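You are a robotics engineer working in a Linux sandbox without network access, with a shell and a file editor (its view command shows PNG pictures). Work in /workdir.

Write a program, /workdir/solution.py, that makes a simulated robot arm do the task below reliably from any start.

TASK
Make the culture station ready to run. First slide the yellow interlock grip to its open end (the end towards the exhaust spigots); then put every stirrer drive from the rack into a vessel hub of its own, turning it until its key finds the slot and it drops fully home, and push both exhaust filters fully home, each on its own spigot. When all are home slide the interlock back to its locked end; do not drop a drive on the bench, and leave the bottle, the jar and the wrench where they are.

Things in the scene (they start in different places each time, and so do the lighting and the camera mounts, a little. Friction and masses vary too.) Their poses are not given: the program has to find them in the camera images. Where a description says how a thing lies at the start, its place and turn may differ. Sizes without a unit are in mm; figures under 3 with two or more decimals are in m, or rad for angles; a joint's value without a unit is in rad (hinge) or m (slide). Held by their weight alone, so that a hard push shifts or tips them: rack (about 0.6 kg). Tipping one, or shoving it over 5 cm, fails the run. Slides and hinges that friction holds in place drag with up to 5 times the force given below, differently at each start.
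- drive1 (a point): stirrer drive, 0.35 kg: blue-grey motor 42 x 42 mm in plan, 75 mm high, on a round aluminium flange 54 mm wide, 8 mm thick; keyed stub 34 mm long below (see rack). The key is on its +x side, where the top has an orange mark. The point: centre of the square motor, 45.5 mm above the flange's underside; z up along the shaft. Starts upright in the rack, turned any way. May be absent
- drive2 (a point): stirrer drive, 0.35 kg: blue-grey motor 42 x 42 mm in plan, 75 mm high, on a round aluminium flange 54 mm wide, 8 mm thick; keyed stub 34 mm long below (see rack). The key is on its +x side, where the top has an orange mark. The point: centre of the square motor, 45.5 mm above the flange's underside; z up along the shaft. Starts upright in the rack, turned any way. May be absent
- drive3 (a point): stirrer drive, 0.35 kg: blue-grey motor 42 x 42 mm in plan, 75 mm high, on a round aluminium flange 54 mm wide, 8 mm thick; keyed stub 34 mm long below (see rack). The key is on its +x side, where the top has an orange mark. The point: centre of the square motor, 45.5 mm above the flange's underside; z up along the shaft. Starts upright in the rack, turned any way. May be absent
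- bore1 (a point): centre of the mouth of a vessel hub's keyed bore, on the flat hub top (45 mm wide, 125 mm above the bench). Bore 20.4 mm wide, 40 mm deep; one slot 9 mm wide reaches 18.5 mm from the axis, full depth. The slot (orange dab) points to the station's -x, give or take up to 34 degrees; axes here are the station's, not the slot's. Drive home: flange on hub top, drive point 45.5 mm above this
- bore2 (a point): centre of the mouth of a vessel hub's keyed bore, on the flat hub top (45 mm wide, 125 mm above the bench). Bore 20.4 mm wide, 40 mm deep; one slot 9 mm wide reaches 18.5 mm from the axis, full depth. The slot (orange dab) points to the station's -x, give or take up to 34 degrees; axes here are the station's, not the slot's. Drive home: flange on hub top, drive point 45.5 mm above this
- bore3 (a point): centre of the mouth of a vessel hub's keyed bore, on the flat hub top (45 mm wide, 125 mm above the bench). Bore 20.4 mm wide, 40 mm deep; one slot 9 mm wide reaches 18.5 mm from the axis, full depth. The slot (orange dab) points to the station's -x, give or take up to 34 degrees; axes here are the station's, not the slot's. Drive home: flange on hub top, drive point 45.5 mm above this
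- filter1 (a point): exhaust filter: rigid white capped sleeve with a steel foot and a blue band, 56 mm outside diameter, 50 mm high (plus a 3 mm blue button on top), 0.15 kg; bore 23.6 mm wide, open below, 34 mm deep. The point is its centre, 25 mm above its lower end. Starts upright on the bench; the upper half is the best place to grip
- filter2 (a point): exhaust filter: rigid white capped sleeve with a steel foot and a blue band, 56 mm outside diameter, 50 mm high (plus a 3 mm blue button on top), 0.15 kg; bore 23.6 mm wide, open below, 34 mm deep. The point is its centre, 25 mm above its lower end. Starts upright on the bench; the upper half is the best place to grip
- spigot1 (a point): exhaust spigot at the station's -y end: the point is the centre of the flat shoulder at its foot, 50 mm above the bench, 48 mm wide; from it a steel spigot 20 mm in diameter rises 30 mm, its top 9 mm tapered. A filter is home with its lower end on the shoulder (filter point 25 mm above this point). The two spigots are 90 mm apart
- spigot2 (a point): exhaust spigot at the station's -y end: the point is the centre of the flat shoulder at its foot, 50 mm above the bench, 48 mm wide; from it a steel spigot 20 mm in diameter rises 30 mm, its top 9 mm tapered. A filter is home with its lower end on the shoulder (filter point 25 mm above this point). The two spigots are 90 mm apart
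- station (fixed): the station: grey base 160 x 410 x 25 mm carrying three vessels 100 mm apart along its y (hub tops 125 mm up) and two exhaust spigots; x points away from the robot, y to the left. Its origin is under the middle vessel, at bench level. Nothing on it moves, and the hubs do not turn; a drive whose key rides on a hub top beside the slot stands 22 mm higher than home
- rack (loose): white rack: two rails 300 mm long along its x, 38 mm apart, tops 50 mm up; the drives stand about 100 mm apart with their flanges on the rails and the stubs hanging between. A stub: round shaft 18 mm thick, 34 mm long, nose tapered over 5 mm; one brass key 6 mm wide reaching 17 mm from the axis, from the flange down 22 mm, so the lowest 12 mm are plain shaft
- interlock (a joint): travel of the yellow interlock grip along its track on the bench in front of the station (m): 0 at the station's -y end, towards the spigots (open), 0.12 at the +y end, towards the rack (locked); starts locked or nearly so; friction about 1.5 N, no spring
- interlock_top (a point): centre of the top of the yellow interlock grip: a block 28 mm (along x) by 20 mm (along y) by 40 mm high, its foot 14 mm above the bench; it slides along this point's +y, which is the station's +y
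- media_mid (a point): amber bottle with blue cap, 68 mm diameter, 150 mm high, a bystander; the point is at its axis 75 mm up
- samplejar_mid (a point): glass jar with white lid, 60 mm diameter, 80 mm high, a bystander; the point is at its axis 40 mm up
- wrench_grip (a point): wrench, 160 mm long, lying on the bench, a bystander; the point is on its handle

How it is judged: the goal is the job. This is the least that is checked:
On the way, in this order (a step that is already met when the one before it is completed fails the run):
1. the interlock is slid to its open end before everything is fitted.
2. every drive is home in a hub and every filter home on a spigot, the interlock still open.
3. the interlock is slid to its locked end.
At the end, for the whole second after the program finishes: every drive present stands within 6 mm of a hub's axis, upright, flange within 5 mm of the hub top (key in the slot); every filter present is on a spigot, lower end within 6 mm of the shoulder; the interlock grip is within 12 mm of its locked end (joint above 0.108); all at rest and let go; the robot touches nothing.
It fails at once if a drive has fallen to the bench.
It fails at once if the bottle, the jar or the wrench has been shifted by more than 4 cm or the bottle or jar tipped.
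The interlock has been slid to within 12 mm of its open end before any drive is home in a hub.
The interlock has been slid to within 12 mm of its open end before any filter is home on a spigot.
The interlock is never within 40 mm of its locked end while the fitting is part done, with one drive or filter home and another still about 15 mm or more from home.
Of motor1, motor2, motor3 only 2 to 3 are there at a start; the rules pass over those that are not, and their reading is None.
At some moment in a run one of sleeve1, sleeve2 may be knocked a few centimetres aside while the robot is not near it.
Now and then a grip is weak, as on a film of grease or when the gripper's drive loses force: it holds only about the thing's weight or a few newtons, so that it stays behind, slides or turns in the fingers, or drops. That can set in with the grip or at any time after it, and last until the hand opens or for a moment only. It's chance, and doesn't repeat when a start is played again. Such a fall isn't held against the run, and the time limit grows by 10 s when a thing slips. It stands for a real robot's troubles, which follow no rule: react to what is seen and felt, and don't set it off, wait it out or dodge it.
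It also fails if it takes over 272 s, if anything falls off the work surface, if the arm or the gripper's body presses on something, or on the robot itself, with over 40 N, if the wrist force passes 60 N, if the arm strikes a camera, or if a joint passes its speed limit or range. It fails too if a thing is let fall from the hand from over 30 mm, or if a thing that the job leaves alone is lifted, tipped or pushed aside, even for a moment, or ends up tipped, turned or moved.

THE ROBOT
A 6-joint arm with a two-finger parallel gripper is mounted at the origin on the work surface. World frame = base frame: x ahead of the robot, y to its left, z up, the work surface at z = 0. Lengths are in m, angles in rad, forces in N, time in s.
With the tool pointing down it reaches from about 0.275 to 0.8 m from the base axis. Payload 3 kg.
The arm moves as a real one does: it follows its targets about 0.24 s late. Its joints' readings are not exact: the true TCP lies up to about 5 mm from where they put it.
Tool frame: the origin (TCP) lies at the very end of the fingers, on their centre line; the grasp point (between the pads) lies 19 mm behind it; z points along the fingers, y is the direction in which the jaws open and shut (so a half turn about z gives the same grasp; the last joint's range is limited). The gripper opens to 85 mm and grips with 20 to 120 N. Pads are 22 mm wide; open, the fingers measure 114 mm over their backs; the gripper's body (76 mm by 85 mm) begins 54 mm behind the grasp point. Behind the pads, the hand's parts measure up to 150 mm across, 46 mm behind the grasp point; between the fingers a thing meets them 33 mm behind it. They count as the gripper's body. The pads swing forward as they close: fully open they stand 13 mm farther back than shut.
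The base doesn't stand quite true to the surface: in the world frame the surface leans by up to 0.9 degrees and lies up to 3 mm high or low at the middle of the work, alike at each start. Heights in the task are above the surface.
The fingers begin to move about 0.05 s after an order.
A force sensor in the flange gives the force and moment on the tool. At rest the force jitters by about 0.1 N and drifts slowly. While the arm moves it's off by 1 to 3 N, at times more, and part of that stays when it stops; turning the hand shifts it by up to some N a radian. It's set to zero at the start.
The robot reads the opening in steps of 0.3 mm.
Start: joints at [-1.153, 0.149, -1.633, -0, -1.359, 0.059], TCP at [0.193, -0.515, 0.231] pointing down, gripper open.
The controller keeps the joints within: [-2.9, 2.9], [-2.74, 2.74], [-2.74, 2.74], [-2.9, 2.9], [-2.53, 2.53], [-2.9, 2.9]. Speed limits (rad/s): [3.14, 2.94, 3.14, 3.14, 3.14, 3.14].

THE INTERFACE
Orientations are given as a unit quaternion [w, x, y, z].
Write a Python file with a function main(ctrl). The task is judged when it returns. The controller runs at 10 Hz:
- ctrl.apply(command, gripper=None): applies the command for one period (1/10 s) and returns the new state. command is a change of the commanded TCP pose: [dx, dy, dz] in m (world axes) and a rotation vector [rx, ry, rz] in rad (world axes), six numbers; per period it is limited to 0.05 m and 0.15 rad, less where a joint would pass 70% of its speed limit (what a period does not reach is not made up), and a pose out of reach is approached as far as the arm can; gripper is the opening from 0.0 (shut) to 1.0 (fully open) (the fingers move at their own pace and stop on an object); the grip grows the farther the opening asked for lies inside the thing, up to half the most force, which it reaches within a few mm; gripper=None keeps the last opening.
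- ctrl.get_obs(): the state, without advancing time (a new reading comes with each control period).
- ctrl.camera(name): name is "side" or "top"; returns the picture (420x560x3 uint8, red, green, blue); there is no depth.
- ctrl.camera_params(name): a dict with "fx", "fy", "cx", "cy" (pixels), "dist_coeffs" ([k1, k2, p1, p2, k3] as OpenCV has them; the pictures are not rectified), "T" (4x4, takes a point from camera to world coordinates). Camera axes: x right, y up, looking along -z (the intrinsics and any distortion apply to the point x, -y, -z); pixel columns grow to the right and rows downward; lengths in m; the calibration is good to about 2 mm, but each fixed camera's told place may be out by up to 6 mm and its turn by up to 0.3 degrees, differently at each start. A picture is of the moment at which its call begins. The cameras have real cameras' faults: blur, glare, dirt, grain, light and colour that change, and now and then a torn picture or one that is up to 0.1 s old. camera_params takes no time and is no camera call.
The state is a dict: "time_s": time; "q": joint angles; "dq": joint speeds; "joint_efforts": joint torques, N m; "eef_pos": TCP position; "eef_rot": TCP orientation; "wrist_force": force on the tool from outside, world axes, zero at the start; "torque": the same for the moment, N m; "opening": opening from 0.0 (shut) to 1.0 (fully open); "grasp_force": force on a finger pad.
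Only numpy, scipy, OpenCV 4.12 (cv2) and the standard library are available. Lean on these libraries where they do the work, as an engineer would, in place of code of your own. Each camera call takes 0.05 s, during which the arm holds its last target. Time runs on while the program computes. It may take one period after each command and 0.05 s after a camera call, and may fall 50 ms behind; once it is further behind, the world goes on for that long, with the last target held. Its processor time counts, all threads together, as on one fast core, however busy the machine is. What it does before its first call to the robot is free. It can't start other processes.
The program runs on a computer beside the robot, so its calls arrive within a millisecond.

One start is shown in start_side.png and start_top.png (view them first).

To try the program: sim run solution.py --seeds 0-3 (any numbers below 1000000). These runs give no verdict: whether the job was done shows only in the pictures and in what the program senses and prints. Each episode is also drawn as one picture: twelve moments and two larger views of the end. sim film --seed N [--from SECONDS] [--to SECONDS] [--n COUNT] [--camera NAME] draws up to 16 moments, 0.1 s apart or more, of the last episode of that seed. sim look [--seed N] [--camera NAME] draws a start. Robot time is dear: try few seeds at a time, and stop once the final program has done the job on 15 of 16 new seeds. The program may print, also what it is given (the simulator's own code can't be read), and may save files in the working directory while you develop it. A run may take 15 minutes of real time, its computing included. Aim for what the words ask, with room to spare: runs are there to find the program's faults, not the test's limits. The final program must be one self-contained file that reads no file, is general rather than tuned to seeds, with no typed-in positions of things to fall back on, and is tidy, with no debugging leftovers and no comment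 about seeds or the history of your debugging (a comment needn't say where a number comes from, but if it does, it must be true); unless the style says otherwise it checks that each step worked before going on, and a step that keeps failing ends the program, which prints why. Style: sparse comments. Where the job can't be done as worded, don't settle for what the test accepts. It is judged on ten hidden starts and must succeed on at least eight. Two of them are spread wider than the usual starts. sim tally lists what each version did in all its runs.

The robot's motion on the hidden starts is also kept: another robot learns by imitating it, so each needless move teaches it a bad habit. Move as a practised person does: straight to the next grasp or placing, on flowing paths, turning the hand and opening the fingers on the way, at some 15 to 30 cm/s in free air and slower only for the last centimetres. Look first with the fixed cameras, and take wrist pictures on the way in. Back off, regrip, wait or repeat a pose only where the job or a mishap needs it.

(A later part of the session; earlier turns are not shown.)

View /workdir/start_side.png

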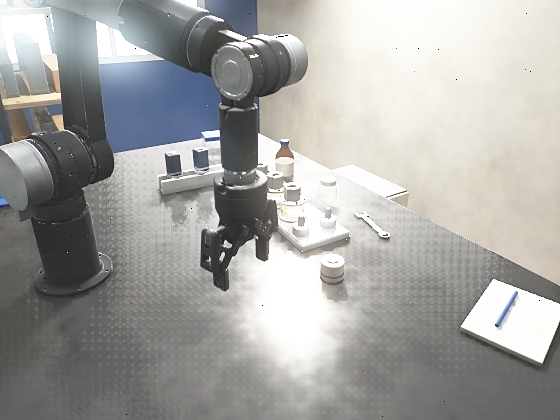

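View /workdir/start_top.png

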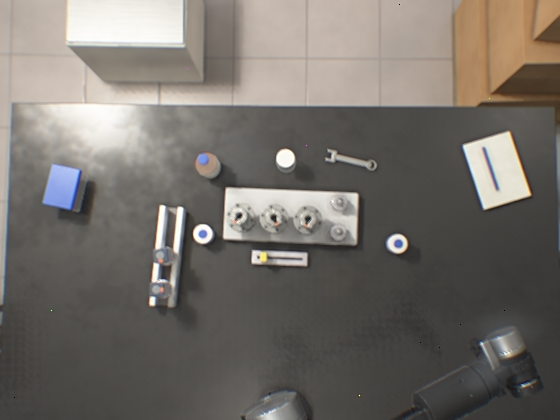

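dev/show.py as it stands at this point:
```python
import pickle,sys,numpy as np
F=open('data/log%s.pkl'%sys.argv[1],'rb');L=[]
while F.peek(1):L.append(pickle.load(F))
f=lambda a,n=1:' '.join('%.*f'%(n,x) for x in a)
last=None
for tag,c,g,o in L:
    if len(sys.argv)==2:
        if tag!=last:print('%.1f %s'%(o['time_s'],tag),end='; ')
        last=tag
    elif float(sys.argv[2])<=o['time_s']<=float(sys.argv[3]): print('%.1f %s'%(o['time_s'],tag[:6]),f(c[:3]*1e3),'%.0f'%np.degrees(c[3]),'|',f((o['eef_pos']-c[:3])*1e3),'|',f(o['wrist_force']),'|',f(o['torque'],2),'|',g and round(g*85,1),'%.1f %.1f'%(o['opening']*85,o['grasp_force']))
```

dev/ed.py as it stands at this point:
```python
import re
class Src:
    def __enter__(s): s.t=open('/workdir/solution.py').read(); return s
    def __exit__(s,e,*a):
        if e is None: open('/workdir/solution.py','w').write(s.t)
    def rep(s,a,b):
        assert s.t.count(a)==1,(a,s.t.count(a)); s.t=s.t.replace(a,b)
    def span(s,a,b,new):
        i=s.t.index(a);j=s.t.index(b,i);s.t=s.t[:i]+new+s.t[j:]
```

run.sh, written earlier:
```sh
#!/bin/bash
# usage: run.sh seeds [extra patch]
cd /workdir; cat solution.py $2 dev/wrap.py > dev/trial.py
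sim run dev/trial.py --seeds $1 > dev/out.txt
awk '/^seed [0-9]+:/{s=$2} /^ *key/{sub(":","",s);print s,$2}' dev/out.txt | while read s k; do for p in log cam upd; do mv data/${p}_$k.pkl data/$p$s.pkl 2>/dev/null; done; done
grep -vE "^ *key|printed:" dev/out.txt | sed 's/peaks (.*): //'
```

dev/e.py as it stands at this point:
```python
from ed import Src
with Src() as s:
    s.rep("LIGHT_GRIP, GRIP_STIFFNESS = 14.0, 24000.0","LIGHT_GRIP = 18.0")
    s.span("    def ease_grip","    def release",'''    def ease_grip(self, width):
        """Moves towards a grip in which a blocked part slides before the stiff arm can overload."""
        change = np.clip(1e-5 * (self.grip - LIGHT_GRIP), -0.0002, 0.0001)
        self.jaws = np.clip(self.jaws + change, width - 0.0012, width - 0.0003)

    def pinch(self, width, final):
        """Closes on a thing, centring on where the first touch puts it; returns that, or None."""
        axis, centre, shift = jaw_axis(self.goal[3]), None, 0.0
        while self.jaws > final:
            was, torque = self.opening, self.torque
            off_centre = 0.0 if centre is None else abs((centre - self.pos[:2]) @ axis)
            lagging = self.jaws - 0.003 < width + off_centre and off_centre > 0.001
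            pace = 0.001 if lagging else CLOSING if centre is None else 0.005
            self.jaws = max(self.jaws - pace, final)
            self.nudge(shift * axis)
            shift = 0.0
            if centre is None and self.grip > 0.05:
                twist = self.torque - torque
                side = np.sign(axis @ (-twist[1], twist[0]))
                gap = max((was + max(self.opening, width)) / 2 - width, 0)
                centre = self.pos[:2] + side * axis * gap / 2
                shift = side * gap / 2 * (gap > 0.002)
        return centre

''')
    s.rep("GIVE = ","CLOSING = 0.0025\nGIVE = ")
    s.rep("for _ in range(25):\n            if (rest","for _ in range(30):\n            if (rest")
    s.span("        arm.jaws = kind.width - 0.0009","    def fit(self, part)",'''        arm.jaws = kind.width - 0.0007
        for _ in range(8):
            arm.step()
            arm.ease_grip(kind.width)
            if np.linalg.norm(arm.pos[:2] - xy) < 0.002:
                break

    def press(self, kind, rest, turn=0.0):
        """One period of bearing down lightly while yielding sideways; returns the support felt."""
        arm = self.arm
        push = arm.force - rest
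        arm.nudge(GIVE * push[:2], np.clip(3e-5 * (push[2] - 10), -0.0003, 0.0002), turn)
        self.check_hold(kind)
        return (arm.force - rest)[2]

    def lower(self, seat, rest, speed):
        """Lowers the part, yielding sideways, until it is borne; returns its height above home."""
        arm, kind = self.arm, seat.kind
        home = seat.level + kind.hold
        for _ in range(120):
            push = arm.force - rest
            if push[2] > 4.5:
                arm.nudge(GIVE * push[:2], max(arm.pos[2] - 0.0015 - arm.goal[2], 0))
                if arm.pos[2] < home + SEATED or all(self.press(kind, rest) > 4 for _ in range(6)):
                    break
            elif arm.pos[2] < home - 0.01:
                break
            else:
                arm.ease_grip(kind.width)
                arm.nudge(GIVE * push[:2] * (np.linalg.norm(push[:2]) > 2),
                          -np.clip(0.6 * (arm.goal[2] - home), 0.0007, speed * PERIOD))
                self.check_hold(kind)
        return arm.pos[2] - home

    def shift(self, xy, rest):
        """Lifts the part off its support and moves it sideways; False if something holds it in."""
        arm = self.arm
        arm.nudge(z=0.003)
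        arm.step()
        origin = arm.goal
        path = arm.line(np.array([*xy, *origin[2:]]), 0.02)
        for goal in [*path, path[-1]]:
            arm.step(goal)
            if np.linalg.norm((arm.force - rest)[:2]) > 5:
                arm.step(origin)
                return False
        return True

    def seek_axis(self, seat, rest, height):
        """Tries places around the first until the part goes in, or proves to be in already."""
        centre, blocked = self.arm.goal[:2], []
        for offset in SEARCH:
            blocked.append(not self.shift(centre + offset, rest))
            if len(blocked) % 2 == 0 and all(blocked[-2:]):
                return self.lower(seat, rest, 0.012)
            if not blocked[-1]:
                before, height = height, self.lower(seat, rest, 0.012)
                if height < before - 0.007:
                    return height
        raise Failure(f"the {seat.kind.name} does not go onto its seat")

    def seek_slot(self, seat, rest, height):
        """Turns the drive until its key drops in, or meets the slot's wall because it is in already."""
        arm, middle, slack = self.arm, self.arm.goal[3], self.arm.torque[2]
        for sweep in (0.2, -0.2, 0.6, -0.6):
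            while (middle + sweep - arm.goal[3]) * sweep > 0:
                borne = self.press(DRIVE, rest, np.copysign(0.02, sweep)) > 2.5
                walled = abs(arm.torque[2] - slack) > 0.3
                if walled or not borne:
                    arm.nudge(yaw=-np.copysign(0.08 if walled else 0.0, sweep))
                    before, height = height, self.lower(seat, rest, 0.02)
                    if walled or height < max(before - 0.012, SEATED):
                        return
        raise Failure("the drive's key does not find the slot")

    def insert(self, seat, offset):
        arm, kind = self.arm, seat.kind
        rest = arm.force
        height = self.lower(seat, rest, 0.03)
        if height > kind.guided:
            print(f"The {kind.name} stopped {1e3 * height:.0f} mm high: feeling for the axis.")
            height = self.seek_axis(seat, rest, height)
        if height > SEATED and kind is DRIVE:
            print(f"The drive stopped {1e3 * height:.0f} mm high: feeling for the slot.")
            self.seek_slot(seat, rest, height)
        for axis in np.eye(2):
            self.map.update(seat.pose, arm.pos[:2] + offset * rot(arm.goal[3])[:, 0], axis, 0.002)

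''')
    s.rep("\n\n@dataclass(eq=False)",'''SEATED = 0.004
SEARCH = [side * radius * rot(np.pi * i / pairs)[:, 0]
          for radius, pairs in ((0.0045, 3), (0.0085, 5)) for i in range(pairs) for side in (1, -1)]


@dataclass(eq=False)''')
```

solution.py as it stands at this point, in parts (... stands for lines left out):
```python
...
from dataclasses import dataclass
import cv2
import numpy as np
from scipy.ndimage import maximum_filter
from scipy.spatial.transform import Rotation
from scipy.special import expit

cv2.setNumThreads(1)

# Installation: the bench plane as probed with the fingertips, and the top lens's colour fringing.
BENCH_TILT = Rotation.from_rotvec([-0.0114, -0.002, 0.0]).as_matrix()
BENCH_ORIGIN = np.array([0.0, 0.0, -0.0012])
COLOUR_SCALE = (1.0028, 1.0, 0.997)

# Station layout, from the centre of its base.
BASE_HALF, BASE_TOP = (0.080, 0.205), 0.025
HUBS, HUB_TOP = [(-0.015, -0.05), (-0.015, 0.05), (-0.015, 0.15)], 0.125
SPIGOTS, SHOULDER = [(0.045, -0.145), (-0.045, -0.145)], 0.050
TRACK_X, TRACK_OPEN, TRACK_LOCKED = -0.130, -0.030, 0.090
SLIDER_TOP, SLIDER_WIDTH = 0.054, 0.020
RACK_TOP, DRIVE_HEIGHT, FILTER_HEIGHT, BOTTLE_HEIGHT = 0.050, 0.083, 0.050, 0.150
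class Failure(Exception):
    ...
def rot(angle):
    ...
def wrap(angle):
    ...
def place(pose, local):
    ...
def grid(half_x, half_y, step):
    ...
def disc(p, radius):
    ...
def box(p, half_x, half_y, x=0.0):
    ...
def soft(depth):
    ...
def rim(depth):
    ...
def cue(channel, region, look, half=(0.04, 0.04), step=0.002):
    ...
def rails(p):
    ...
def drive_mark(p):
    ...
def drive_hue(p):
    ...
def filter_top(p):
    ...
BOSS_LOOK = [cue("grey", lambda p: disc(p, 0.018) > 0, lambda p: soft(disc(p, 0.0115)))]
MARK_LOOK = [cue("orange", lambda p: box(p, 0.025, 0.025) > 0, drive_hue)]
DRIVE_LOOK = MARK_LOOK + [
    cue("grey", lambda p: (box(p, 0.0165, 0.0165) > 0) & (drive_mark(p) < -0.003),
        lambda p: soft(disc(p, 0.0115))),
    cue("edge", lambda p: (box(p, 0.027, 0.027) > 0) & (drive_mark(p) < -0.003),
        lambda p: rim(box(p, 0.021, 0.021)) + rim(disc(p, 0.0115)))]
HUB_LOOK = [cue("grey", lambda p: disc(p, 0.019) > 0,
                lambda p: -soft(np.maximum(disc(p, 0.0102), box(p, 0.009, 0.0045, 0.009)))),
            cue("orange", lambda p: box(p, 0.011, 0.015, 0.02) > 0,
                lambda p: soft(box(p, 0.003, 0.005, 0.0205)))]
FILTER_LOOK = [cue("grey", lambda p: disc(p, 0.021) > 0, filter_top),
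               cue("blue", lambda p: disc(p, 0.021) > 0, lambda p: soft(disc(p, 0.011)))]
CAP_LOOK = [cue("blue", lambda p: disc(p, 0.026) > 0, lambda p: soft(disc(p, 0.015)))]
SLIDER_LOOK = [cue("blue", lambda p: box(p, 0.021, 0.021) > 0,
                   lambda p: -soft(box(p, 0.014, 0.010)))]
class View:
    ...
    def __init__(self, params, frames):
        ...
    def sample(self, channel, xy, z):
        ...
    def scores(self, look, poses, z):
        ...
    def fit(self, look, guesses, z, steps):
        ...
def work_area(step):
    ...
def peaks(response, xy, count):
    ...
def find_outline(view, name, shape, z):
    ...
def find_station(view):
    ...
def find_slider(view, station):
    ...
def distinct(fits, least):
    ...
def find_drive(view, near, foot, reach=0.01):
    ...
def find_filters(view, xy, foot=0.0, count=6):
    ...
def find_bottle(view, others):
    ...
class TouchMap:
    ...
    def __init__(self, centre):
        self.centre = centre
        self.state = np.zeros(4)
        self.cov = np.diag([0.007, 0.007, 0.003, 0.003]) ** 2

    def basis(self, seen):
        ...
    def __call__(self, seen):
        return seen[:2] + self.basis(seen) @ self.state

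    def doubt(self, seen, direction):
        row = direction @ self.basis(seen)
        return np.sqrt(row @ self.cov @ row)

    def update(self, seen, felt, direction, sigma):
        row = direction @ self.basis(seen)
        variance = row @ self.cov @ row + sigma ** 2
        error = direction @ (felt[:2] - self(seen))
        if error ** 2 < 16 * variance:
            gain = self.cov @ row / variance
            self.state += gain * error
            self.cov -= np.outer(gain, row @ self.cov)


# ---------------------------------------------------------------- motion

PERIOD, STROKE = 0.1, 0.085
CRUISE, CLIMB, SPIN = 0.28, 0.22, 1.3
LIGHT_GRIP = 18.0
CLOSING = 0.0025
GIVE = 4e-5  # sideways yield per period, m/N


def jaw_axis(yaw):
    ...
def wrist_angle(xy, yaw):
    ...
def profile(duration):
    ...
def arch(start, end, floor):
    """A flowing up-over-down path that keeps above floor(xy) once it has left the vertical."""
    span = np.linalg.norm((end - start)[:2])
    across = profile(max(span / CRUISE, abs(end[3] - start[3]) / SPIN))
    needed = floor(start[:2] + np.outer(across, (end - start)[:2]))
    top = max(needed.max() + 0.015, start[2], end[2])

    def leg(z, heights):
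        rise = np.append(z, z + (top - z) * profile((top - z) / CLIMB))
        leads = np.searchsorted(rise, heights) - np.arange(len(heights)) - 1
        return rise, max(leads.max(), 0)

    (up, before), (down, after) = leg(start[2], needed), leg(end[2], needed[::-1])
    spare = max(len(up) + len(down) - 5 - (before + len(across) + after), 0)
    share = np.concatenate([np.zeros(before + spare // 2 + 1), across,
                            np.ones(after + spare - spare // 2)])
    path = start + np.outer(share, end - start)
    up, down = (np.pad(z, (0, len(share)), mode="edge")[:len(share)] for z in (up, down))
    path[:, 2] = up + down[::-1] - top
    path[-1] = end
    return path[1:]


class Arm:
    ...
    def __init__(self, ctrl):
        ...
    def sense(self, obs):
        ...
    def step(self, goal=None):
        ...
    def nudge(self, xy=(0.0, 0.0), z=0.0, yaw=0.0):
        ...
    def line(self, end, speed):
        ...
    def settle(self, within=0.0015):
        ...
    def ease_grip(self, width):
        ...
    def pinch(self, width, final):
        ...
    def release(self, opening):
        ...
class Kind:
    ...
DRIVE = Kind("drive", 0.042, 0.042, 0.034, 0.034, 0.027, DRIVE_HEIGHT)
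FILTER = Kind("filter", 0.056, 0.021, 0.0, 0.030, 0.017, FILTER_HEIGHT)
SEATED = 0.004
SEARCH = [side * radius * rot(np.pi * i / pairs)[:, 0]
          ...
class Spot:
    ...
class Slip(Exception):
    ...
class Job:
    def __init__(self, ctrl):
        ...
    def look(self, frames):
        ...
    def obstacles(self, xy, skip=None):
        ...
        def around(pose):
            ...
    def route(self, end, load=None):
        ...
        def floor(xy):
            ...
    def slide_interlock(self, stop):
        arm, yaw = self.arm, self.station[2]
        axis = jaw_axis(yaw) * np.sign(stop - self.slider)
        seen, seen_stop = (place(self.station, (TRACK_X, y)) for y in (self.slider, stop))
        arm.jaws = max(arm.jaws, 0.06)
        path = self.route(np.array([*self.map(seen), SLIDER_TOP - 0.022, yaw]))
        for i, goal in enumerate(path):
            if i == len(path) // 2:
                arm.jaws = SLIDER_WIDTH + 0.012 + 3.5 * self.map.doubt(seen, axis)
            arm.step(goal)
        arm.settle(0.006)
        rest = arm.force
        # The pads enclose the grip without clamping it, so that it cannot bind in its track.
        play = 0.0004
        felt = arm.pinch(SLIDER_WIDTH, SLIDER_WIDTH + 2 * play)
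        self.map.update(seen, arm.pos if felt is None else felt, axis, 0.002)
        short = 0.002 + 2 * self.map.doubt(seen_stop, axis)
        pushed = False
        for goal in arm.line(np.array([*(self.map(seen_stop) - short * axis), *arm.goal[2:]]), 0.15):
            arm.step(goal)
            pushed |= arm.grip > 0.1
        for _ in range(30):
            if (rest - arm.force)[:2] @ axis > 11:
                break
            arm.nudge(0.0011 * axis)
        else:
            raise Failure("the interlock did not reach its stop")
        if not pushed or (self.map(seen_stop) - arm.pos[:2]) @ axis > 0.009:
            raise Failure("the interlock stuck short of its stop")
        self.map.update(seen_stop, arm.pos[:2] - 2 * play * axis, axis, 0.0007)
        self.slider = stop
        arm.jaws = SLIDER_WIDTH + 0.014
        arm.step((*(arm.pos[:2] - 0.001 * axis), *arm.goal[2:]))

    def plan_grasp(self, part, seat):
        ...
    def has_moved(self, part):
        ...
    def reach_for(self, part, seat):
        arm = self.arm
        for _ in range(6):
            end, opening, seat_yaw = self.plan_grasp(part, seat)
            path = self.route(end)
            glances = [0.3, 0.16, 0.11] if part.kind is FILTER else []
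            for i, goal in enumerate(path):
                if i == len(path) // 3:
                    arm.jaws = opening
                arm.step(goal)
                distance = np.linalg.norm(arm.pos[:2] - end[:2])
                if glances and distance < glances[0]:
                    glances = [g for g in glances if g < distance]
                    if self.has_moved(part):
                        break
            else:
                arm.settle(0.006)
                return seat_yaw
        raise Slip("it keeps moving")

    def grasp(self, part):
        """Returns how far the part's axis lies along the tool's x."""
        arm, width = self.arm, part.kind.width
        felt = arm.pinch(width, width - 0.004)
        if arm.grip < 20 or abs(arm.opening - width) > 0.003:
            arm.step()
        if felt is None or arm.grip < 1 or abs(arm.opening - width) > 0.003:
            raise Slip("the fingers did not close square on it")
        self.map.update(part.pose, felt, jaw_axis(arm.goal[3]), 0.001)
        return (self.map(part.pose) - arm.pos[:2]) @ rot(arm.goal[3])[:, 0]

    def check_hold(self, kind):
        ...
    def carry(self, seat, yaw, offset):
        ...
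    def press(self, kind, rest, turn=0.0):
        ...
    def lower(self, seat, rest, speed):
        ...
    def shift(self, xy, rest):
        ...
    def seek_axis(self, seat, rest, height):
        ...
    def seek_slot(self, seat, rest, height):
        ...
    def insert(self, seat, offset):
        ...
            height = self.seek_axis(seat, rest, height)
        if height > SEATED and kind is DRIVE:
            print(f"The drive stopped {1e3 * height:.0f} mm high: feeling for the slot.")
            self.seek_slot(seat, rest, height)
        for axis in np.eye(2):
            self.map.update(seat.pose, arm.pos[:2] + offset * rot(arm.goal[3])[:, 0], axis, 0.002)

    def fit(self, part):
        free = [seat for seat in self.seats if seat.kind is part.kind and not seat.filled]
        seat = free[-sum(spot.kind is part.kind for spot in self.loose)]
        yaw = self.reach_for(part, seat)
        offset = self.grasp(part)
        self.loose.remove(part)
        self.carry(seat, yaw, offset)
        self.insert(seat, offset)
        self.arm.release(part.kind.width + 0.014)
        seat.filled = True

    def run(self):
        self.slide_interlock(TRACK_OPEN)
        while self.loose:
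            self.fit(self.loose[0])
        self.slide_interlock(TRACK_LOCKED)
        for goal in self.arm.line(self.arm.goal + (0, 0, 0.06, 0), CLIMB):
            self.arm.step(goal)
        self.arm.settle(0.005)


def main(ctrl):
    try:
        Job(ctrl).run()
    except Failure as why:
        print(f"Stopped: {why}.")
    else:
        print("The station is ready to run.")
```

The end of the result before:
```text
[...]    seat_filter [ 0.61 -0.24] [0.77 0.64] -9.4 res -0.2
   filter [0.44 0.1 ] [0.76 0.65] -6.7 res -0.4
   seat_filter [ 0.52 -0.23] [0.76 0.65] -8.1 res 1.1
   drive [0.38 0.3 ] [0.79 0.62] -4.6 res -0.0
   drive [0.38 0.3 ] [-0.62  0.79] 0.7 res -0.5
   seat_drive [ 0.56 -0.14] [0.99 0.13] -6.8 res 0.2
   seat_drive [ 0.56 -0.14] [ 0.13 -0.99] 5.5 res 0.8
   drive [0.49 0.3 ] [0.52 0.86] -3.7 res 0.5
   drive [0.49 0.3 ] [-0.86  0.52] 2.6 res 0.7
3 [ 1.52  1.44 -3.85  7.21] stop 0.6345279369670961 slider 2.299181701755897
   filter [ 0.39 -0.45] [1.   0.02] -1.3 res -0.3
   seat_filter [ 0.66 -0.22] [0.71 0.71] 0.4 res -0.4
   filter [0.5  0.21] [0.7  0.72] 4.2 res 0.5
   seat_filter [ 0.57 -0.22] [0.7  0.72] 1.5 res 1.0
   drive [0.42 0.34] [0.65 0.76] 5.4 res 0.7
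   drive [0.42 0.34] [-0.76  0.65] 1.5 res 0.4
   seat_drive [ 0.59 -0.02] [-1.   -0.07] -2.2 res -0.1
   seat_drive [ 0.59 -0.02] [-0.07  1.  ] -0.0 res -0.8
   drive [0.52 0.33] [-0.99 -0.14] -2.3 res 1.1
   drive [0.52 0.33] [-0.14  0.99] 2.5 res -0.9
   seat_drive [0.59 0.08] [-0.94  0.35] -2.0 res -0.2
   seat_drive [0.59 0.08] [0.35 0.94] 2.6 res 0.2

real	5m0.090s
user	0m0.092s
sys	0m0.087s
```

```bash
cd /workdir; python3 dev/show.py 2 10.5 13.6 | cut -d'|' -f1,3-; python3 dev/show.py 1 10 16 | grep pinch| tail -n 22| head -14 | cut -d'|' -f1,3-; python3 dev/show.py 2 103.3 105; python3 dev/show.py 0 | tr ';' '\n' | grep -A1 lower | tr '\n' ' '
```

View /workdir/pics/film_59_2.png

```text
10.6 reach_ 481.7 -224.9 134.0 -39 | 0.0 1.2 0.0 | 0.00 0.01 -0.01 | 85.0 68.8 0.0
10.7 reach_ 489.6 -246.2 134.0 -46 | 1.1 1.6 -0.9 | -0.01 0.02 -0.00 | 85.0 82.2 0.0
10.8 reach_ 497.6 -267.5 134.0 -53 | 0.3 1.4 -0.5 | 0.01 0.01 -0.01 | 85.0 85.0 0.0
10.9 reach_ 505.5 -288.8 134.0 -60 | -0.3 0.6 1.1 | 0.01 0.02 -0.01 | 85.0 85.0 0.0
11.0 reach_ 513.4 -310.2 132.4 -67 | 0.5 -0.1 1.3 | 0.00 0.01 -0.01 | 85.0 85.0 0.0
11.1 reach_ 521.4 -331.5 126.2 -74 | -1.6 0.5 1.0 | -0.02 0.00 -0.02 | 85.0 85.0 0.0
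11.2 reach_ 529.3 -352.8 113.6 -81 | 0.2 -0.4 1.5 | 0.04 0.02 -0.00 | 85.0 85.0 0.0
11.4 reach_ 536.6 -372.3 96.3 -87 | -0.6 -1.0 -0.3 | -0.00 -0.01 -0.01 | 85.0 85.0 0.0
11.5 reach_ 541.8 -386.6 77.5 -92 | -0.2 0.4 1.1 | 0.02 0.03 -0.00 | 85.0 85.0 0.0
11.6 reach_ 544.5 -393.7 58.7 -94 | 0.3 -0.6 0.4 | 0.00 -0.02 -0.01 | 85.0 85.0 0.0
11.7 reach_ 545.1 -395.4 41.4 -95 | 0.0 -0.6 0.2 | -0.00 -0.01 0.02 | 85.0 85.0 0.0
11.8 reach_ 545.1 -395.4 28.8 -95 | 0.7 -0.2 0.8 | -0.02 0.01 0.01 | 85.0 85.0 0.0
11.9 reach_ 545.1 -395.4 22.6 -95 | -0.3 -1.0 0.1 | 0.01 -0.02 -0.00 | 85.0 85.0 0.0
12.0 reach_ 545.1 -395.4 21.0 -95 | 0.0 -0.5 0.6 | -0.00 0.01 0.02 | 85.0 85.0 0.0
12.1 settle 545.1 -395.4 21.0 -95 | -0.4 -1.0 -0.6 | 0.01 -0.00 0.01 | 85.0 85.0 0.0
12.2 settle 545.1 -395.4 21.0 -95 | -0.5 -0.2 -0.3 | 0.02 -0.00 0.00 | 85.0 85.0 0.0
12.3 pinch 545.1 -395.4 21.0 -95 | -0.2 -1.0 0.0 | 0.01 -0.00 0.01 | 84.0 84.0 0.0
12.4 pinch 545.1 -395.4 21.0 -95 | 0.0 -0.6 0.4 | 0.01 0.01 0.02 | 83.0 83.0 0.0
12.5 pinch 545.1 -395.4 21.0 -95 | 0.2 -1.0 0.4 | 0.02 0.02 0.02 | 82.0 82.0 0.0
12.6 pinch 545.1 -395.4 21.0 -95 | -0.2 -0.9 0.3 | 0.01 0.01 0.01 | 81.0 81.0 0.0
12.7 pinch 545.1 -395.4 21.0 -95 | -0.3 -1.1 0.4 | 0.02 0.01 0.01 | 80.0 79.9 0.0
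12.8 pinch 545.1 -395.4 21.0 -95 | -0.4 -1.3 0.5 | 0.02 -0.01 0.02 | 79.0 78.9 0.0
12.9 pinch 545.1 -395.4 21.0 -95 | -0.3 -1.2 0.3 | 0.02 -0.01 0.01 | 78.0 77.9 0.0
13.0 pinch 545.1 -395.4 21.0 -95 | -0.0 -1.1 0.3 | 0.03 -0.00 0.03 | 77.0 77.2 0.0
13.1 pinch 545.1 -395.4 21.0 -95 | -0.2 -1.1 0.3 | 0.00 -0.00 0.02 | 76.0 76.1 0.0
13.2 pinch 545.1 -395.4 21.0 -95 | -0.6 -1.0 0.3 | 0.03 0.01 0.02 | 75.0 75.1 0.0
13.3 pinch 545.1 -395.4 21.0 -95 | -0.4 -1.0 0.5 | 0.02 -0.00 0.03 | 74.0 74.1 0.0
13.4 pinch 545.1 -395.4 21.0 -95 | -0.4 -1.2 0.5 | 0.03 -0.00 0.02 | 73.0 73.1 0.0
13.5 pinch 545.1 -395.4 21.0 -95 | -1.1 -1.1 0.7 | 0.02 0.08 0.03 | 72.0 72.1 0.2
13.6 pinch 536.9 -394.8 21.0 -95 | -0.4 -1.0 0.1 | 0.02 -0.03 0.02 | 67.0 67.5 0.0
13.6 pinch 329.1 -361.6 21.0 -85 | 0.1 -0.6 0.9 | -0.02 -0.12 0.00 | 56.0 56.1 0.3
13.7 pinch 329.1 -361.6 21.0 -85 | 0.1 0.0 1.0 | 0.00 -0.10 -0.02 | 55.7 55.8 0.4
14.0 pinch 329.1 -361.6 21.0 -85 | -0.3 0.4 -0.1 | 0.01 0.00 -0.00 | 84.0 84.0 0.0
14.1 pinch 329.1 -361.6 21.0 -85 | -0.6 0.2 -0.1 | 0.01 0.01 -0.01 | 83.0 83.0 0.0
14.2 pinch 329.1 -361.6 21.0 -85 | -0.6 0.2 0.0 | 0.01 0.01 -0.02 | 82.0 82.0 0.0
14.3 pinch 329.1 -361.6 21.0 -85 | -1.0 -0.5 0.2 | 0.01 -0.01 -0.01 | 81.0 81.0 0.0
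14.4 pinch 329.1 -361.6 21.0 -85 | -1.1 0.1 -0.5 | 0.01 0.01 -0.01 | 80.0 79.9 0.0
14.5 pinch 329.1 -361.6 21.0 -85 | -1.2 0.0 -0.3 | 0.01 0.01 -0.01 | 79.0 78.9 0.0
14.6 pinch 329.1 -361.6 21.0 -85 | -0.8 -0.1 -0.3 | 0.01 0.01 -0.01 | 78.0 77.9 0.0
14.7 pinch 329.1 -361.6 21.0 -85 | -1.1 0.3 -0.1 | 0.00 -0.01 -0.01 | 77.0 77.2 0.0
14.8 pinch 329.1 -361.6 21.0 -85 | -0.9 0.2 -0.1 | 0.01 -0.01 -0.02 | 76.0 76.1 0.0
14.9 pinch 329.1 -361.6 21.0 -85 | -1.1 0.3 0.0 | 0.01 -0.00 -0.02 | 75.0 75.1 0.0
15.0 pinch 329.1 -361.6 21.0 -85 | -1.0 0.1 0.0 | 0.02 0.00 -0.01 | 74.0 74.1 0.0
15.1 pinch 329.1 -361.6 21.0 -85 | -0.9 0.1 0.1 | 0.02 0.01 -0.02 | 73.0 73.1 0.0
103.3 pinch 482.6 298.1 92.0 -31 | 0.4 -0.7 0.6 | 0.0 0.5 -0.5 | 0.00 0.01 0.01 | 45.6 45.7 0.0
103.4 pinch 482.6 298.1 92.0 -31 | 0.4 -0.7 0.6 | -0.4 -0.3 0.3 | -0.08 0.06 0.00 | 44.6 44.7 0.3
103.5 pinch 481.7 296.7 92.0 -31 | 1.2 0.7 0.6 | 0.4 0.2 0.0 | -0.02 -0.01 -0.00 | 43.6 43.7 0.1
103.6 pinch 481.7 296.7 92.0 -31 | 0.7 0.4 0.1 | 0.1 0.6 -0.1 | 0.02 -0.02 -0.01 | 42.6 42.6 0.0
103.7 pinch 481.7 296.7 92.0 -31 | 0.2 0.0 -0.6 | -0.3 0.4 10.0 | -0.02 0.05 0.01 | 41.6 41.9 7.1
103.8 pinch 481.7 296.7 92.0 -31 | 0.2 0.0 -0.4 | -1.1 0.8 19.9 | 0.01 0.27 -0.02 | 38.0 41.4 60.6
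103.9 carry 481.7 296.7 93.7 -31 | 0.2 0.1 -2.1 | -1.4 0.6 20.3 | 0.02 0.30 -0.02 | 38.0 41.4 60.5
104.0 carry 481.7 296.7 100.3 -31 | 0.1 -0.1 -9.0 | 1.5 1.4 3.7 | 0.24 -0.23 -0.00 | 38.0 41.1 61.0
104.1 carry 481.7 296.7 113.7 -31 | 0.0 -0.1 -22.3 | 1.3 0.9 -1.4 | 0.11 -0.10 -0.01 | 38.0 41.6 10.5
104.2 carry 481.7 296.7 132.0 -31 | -2.3 -1.9 -36.2 | 0.2 1.5 -2.4 | 0.15 -0.10 -0.00 | 38.0 41.6 9.1
104.3 carry 482.2 294.5 152.0 -30 | -3.9 -0.9 -43.9 | -1.3 0.2 -2.4 | -0.09 0.08 -0.00 | 38.0 41.6 5.9
104.4 carry 484.3 285.7 172.0 -28 | -3.5 8.2 -44.8 | -0.8 1.2 -0.9 | -0.01 0.01 -0.02 | 38.0 41.4 8.0
104.5 carry 488.3 268.1 192.0 -23 | -5.5 23.1 -45.5 | 1.2 1.0 0.9 | 0.05 0.02 0.01 | 38.0 38.1 0.0
 20.4 lower  22.1 insert --  40.7 lower  42.5 insert --  72.3 lower  74.2 insert --  102.3 lower  104.2 insert
```

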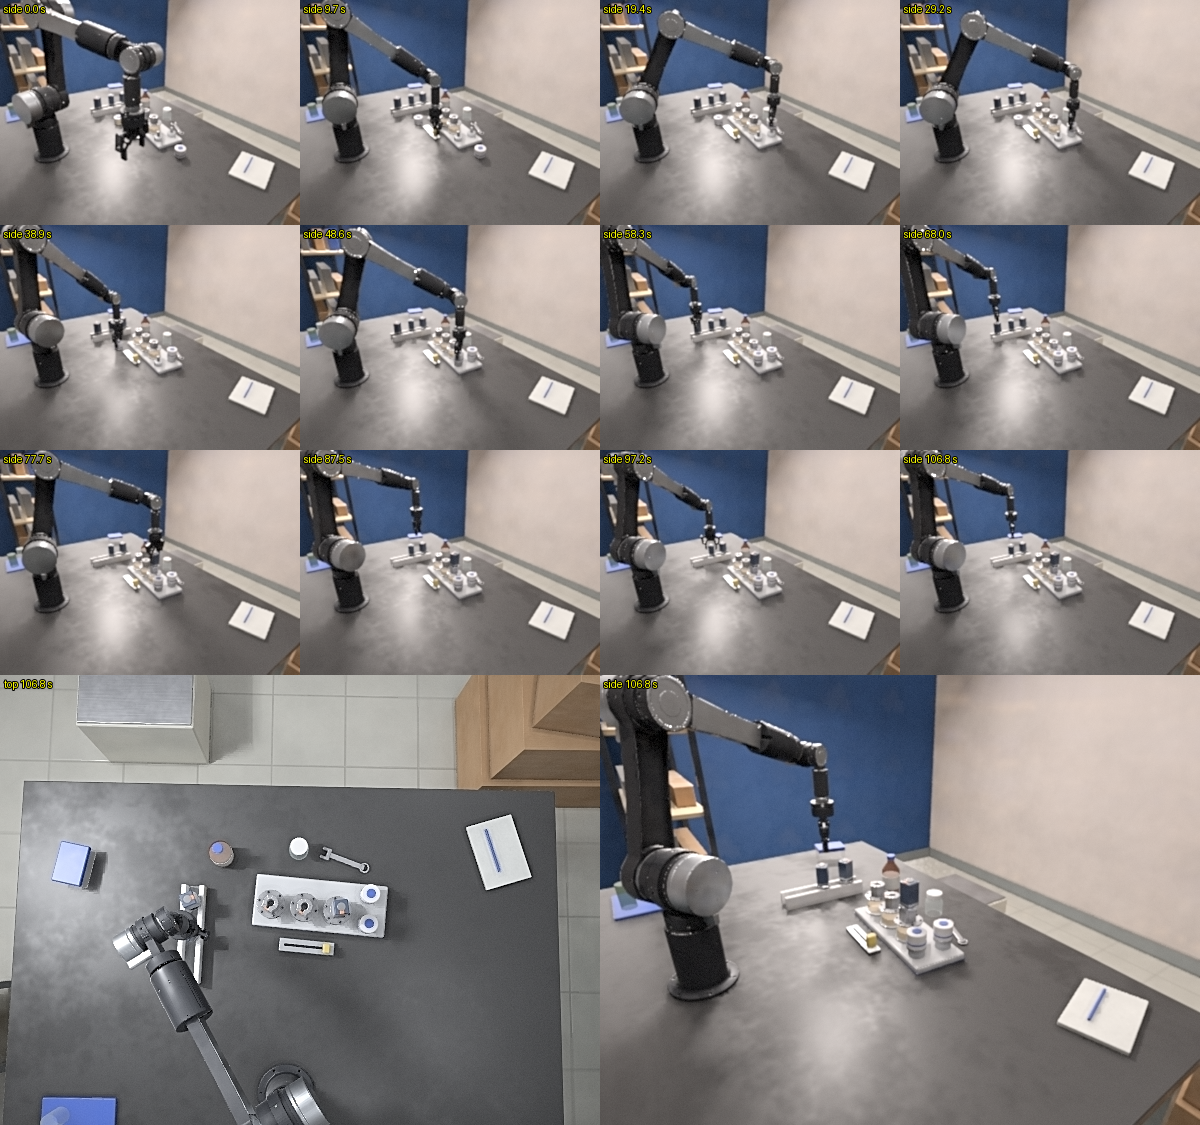

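```bash
cd /workdir; cat > dev/e.py <<'E'
from ed import Src
with Src() as s:
    s.rep("CLOSING = 0.0025\n","")
    s.rep("self.state = np.zeros(4)","self.state = np.array(USUAL_CAMERA_ERROR)")
    s.rep("np.diag([0.007, 0.007, 0.003, 0.003])","np.diag([0.006, 0.007, 0.003, 0.002])")
    s.rep("# Installation: the bench plane as probed with the fingertips, and the top lens's colour fringing.","# Installation, as measured: the bench plane, the top lens's colour fringing, and the mean\n# shift, turn and scale between the top camera and the arm.")
    s.rep("0.997)\n","0.997)\nUSUAL_CAMERA_ERROR = (0.0, -0.004, -0.004, 0.005)\n")
    s.span("    def pinch","            self.jaws = max(self.jaws - pace",'''    def pinch(self, width, final, care):
        """Closes on a thing, centring on where the first touch puts it; returns that, or None.

        The last `care` of the gap is closed in small steps, as large ones flick a loose part
        ahead of the pad unfelt.
        """
        axis, centre, shift = jaw_axis(self.goal[3]), None, 0.0
        while self.jaws > final:
            was, torque = self.opening, self.torque
            if centre is not None:
                care = abs((centre - self.pos[:2]) @ axis)
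            pace = np.clip(self.jaws - width - care, 0.001, 0.004)
            if self.jaws < width:
                pace = 0.004
''')
    s.rep("SLIDER_WIDTH + 2 * play)","SLIDER_WIDTH + 2 * play, 0.0)")
    s.rep("arm.pos[:2] - 2 * play * axis, axis","arm.pos[:2] - (play + flex) * axis, axis")
    s.rep("play = 0.0004","play, flex = 0.0004, 0.0012")
    s.rep("short = 0.002 + 2 *","short = 0.001 + 2 *")
    s.rep("felt = arm.pinch(width, width - 0.004)","doubt = self.map.doubt(part.pose, jaw_axis(arm.goal[3]))\n        felt = arm.pinch(width, width - 0.004, 0.002 + 4 * doubt)")
    s.rep('''SEARCH = [side * radius * rot(np.pi * i / pairs)[:, 0]
          for radius, pairs in ((0.0045, 3), (0.0085, 5)) for i in range(pairs) for side in (1, -1)]''','''SEARCH = [side * radius * rot(np.pi * i / pairs)[:, 0]
          for radius, pairs in ((0.005, 3), (0.0095, 5)) for i in range(pairs) for side in (1, -1)]''')
    s.rep("            height = self.seek_axis(seat, rest, height)\n","            height = self.seek_axis(seat, rest, height)\n            self.map.loosen(0.004)\n")
    s.rep("    def update(self, seen","    def loosen(self, sigma):\n        self.cov[:2, :2] += sigma ** 2 * np.eye(2)\n\n    def update(self, seen")
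    s.rep("    across = profile(max(span / CRUISE, abs(end[3] - start[3]) / SPIN))\n    needed = floor(start[:2] + np.outer(across, (end - start)[:2]))\n",
'''    across = start + np.outer(profile(max(span / CRUISE, abs(end[3] - start[3]) / SPIN)), end - start)
    radius = np.linalg.norm(across[:, :2], axis=1, keepdims=True)
    across[:, :2] *= np.maximum(min(NEAREST, radius[0], radius[-1]) / radius, 1)
    needed = floor(across[:, :2])
''')
    s.span("    share = np.concatenate","    path[:, 2] =",'''    path = np.vstack([[start] * (before + spare // 2 + 1), across, *[end] * (after + spare // 2)])
    up, down = (np.pad(z, (0, len(path)), mode="edge")[:len(path)] for z in (up, down))
''')
    s.rep("PERIOD, STROKE = 0.1, 0.085","PERIOD, STROKE, NEAREST = 0.1, 0.085, 0.33")
    s.span("    def carry","    def press",'''    def put_back(self, kind, origin):
        """Sets a weakly held part down where it stood, and lets go."""
        arm = self.arm
        arm.step((*origin[:2], min(arm.pos[2] + 0.01, arm.goal[2]), origin[3]))
        arm.step()
        for goal in arm.line(origin, 0.05):
            arm.step(goal)
            self.check_hold(kind)
        arm.settle()
        arm.release(kind.width + 0.014)

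    def carry(self, seat, yaw, offset):
        """Takes the part to just above its seat; False if the grip gave way and it was put back."""
        arm, kind, origin = self.arm, seat.kind, self.arm.goal
        xy = self.map(seat.pose) - offset * rot(yaw)[:, 0]
        end = np.array([*xy, seat.level + kind.hold + kind.engage + 0.006, yaw])
        for goal in self.route(end, kind):
            if arm.grip < WEAK_GRIP and np.linalg.norm((arm.goal - origin)[:3]) < 0.045:
                self.put_back(kind, origin)
                return False
            arm.step(goal)
            self.check_hold(kind)
        for _ in range(8):
            if np.linalg.norm(arm.pos[:2] - xy) < 0.004:
                break
            arm.step()
        return True

''')
    s.rep("LIGHT_GRIP = 18.0","LIGHT_GRIP, WEAK_GRIP = 18.0, 25.0")
    s.rep("        rest = arm.force\n        height = self.lower(seat, rest, 0.03)","        arm.jaws = kind.width - 0.0007\n        arm.step()\n        rest = arm.force if rest is None else rest\n        height = self.lower(seat, rest, 0.03)")
    s.rep("def insert(self, seat, offset):","def insert(self, seat, offset, rest=None):")
    s.span("    def fit(self, part)","        self.slide_interlock(TRACK_LOCKED)",'''    def fit(self, part):
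        free = [seat for seat in self.seats if seat.kind is part.kind and not seat.filled]
        under = [seat for seat in free if apart(seat.pose, part.pose) < 0.006]
        # The farthest seat needed is filled first, so that nothing is carried over a fitted part.
        seat = under[0] if under else free[-sum(spot.kind is part.kind for spot in self.loose)]
        yaw = self.reach_for(part, seat)
        self.loose.remove(part)
        if under and (part.kind is FILTER or abs(yaw - self.arm.goal[3]) < 0.4):
            rest = self.arm.force
            self.insert(seat, self.grasp(part), rest)
        else:
            for _ in range(4):
                offset = self.grasp(part)
                if self.carry(seat, yaw, offset):
                    break
                print(f"The grip on the {part.kind.name} is weak: gripping again.")
            else:
                raise Failure("the gripper does not hold")
            self.insert(seat, offset)
        self.arm.release(part.kind.width + 0.014)
        seat.filled = True

    def stand_aside(self):
        """Swings the arm out of the top camera's view of the work."""
        arm = self.arm
        for goal in arm.line(np.array([*arm.goal[:2], max(arm.goal[2], 0.25), arm.goal[3]]), CLIMB):
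            arm.step(goal)
        xy = 0.45 * rot(np.copysign(1.3, arm.pos[1] + 0.05))[:, 0]
        wrist = wrist_angle(xy, arm.goal[3])
        for goal in self.route(np.array([*xy, 0.25, arm.goal[3] + wrist - np.clip(wrist, -2, 2)])):
            arm.step(goal)

    def find_again(self, kind):
        """Looks for a lost part, and makes it the next to be fitted."""
        self.arm.release(kind.width + 0.02)
        self.stand_aside()
        view = self.look(8)
        self.ctrl.camera("side")
        self.rack = find_outline(view, "rack", rails, RACK_TOP)
        free = [seat for seat in self.seats if seat.kind is kind and not seat.filled]
        if kind is DRIVE:
            places = [(seat.pose[:2], HUB_TOP, 0.016) for seat in free]
            places += [(place(self.rack, (x, 0)), RACK_TOP, 0) for x in np.linspace(-0.13, 0.13, 14)]
            found = [(find_drive(view, xy, level + extra), level + extra) for xy, level, extra in places]
        else:
            found = [(pose, SHOULDER) for seat in free
                     for pose in find_filters(view, grid(0.04, 0.04, 0.003) + seat.pose[:2], SHOULDER)
                     if apart(pose, seat.pose) < 0.006]
            found += [(pose, 0.0) for pose in find_filters(view, work_area(0.003))]
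        known = self.loose + [seat for seat in self.seats if seat.filled]
        for pose, level in found:
            if pose is not None and all(apart(pose, spot.pose) > 0.035 for spot in known):
                self.loose.insert(0, Spot(kind, pose, level))
                return
        raise Failure(f"the lost {kind.name} is not to be seen")

    def run(self):
        self.slide_interlock(TRACK_OPEN)
        mishaps = 0
        while self.loose:
            part = self.loose[0]
            try:
                self.fit(part)
            except Slip as why:
                print(f"Lost the {part.kind.name}: {why}.", self.arm.time)
                mishaps += 1
                if mishaps > 6:
                    raise Failure("parts keep getting lost") from why
                self.find_again(part.kind)
''')
    s.rep('raise Slip("it keeps moving")','raise Failure("the filter does not keep still")')
    s.rep("def grid(","def apart(a, b):\n    return np.linalg.norm(a[:2] - b[:2])\n\n\ndef grid(")
E
python3 dev/e.py; time dev/run.sh 4-11
```

```text
seed 4: ran (60.18 s, 0.17 s of it while the program computed)
  {'wrist_N': 39.17, 'joint_speed': 0.46}
    The station is ready to run.
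    innov -1.5 -0.8 7.9 0.2 0.5 -1.2 0.3 -0.2 2.8 0.8 -0.1 2.4 0.4 -0.4 -1.7 0.6 0.1 -0.9 -1.4 map [ 6.6 -2.5 -0.9  5.7]
seed 5: ran (52.88 s, 0.17 s of it while the program computed)
  {'wrist_N': 33.75, 'joint_speed': 0.53}
    The drive stopped 22 mm high: feeling for the slot.
    The station is ready to run.
    innov -1.3 1.5 4.0 0.3 -0.1 -0.3 0.1 0.1 -2.5 0.4 -1.6 1.6 -0.3 -0.8 -0.9 -1.3 map [ 2.9 -4.1 -0.3  5.7]
seed 6: ran (61.03 s, 0.13 s of it while the program computed)
  {'wrist_N': 43.38, 'joint_speed': 0.52}
    The station is ready to run.
    innov -5.4 -1.0 1.7 0.6 -0.2 1.0 0.2 -0.2 -2.5 0.6 -0.3 1.2 0.1 -0.5 -0.8 0.6 -0.4 -0.4 -1.1 map [ 3.4  0.7 -8.2  4.1]
seed 7: ran (51.01 s, 0.21 s of it while the program computed)
  {'wrist_N': 37.0, 'joint_speed': 0.45}
    The station is ready to run.
    innov -1.3 -1.1 -0.3 0.6 -0.2 1.7 0.3 -0.3 2.1 -0.0 -0.5 -0.8 0.2 0.0 -0.8 -1.2 map [ 1.2 -2.8 -7.8  4.2]
seed 8: stopped at 16.45 s: the force at the wrist passed 60 N (16.45 s, 0.17 s of it while the program computed)
  {'wrist_N': 60.5, 'joint_speed': 0.27}
    The grip on the filter is weak: gripping again.
    innov -3.2 -0.2 1.1 -0.0 map [ 0.9 -0.8 -4.   5. ]
seed 9: ran (69.43 s, 0.48 s of it while the program computed)
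  {'wrist_N': 35.6, 'joint_speed': 0.5}
    Lost the drive: the fingers did not close square on it. 39.775
    The grip on the drive is weak: gripping again.
    The station is ready to run.
    innov 0.2 1.6 -4.7 0.2 -0.1 -0.3 0.1 -0.2 3.7 0.7 -1.8 -2.8 -1.4 0.5 -0.3 3.5 0.3 -0.2 -1.0 -1.4 map [-5.  -6.4 -1.   5.1]
seed 10: ran (60.06 s, 0.16 s of it while the program computed)
  {'wrist_N': 33.96, 'joint_speed': 0.49}
    The station is ready to run.
    innov 1.7 0.2 2.9 0.5 0.1 -0.0 0.2 -0.2 3.2 -0.2 -0.4 1.7 0.3 -0.3 1.5 0.7 -1.6 -1.0 -1.9 map [ 2.3 -5.9 -1.7  7.3]
seed 11: ran (59.58 s, 0.17 s of it while the program computed)
  {'wrist_N': 41.98, 'joint_speed': 0.37}
    The station is ready to run.
    innov -1.2 -1.5 9.0 0.5 -0.4 1.4 0.3 -0.2 1.2 0.8 -0.2 -0.2 0.7 -0.3 -0.2 0.6 -0.5 -0.1 -1.4 map [10.2 -3.  -6.4  5.4]
seed 4 drawn, picture: /workdir/pics/film_67_4.png
seed 5 drawn, picture: /workdir/pics/film_67_5.png
seed 6 drawn, picture: /workdir/pics/film_67_6.png
seed 7 drawn, picture: /workdir/pics/film_67_7.png
seed 8 drawn, picture: /workdir/pics/film_67_8.png
seed 9 drawn, picture: /workdir/pics/film_67_9.png
seed 10 drawn, picture: /workdir/pics/film_67_10.png
seed 11 drawn, picture: /workdir/pics/film_67_11.png
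8 run

real	5m3.331s
user	0m0.114s
sys	0m0.109s
```

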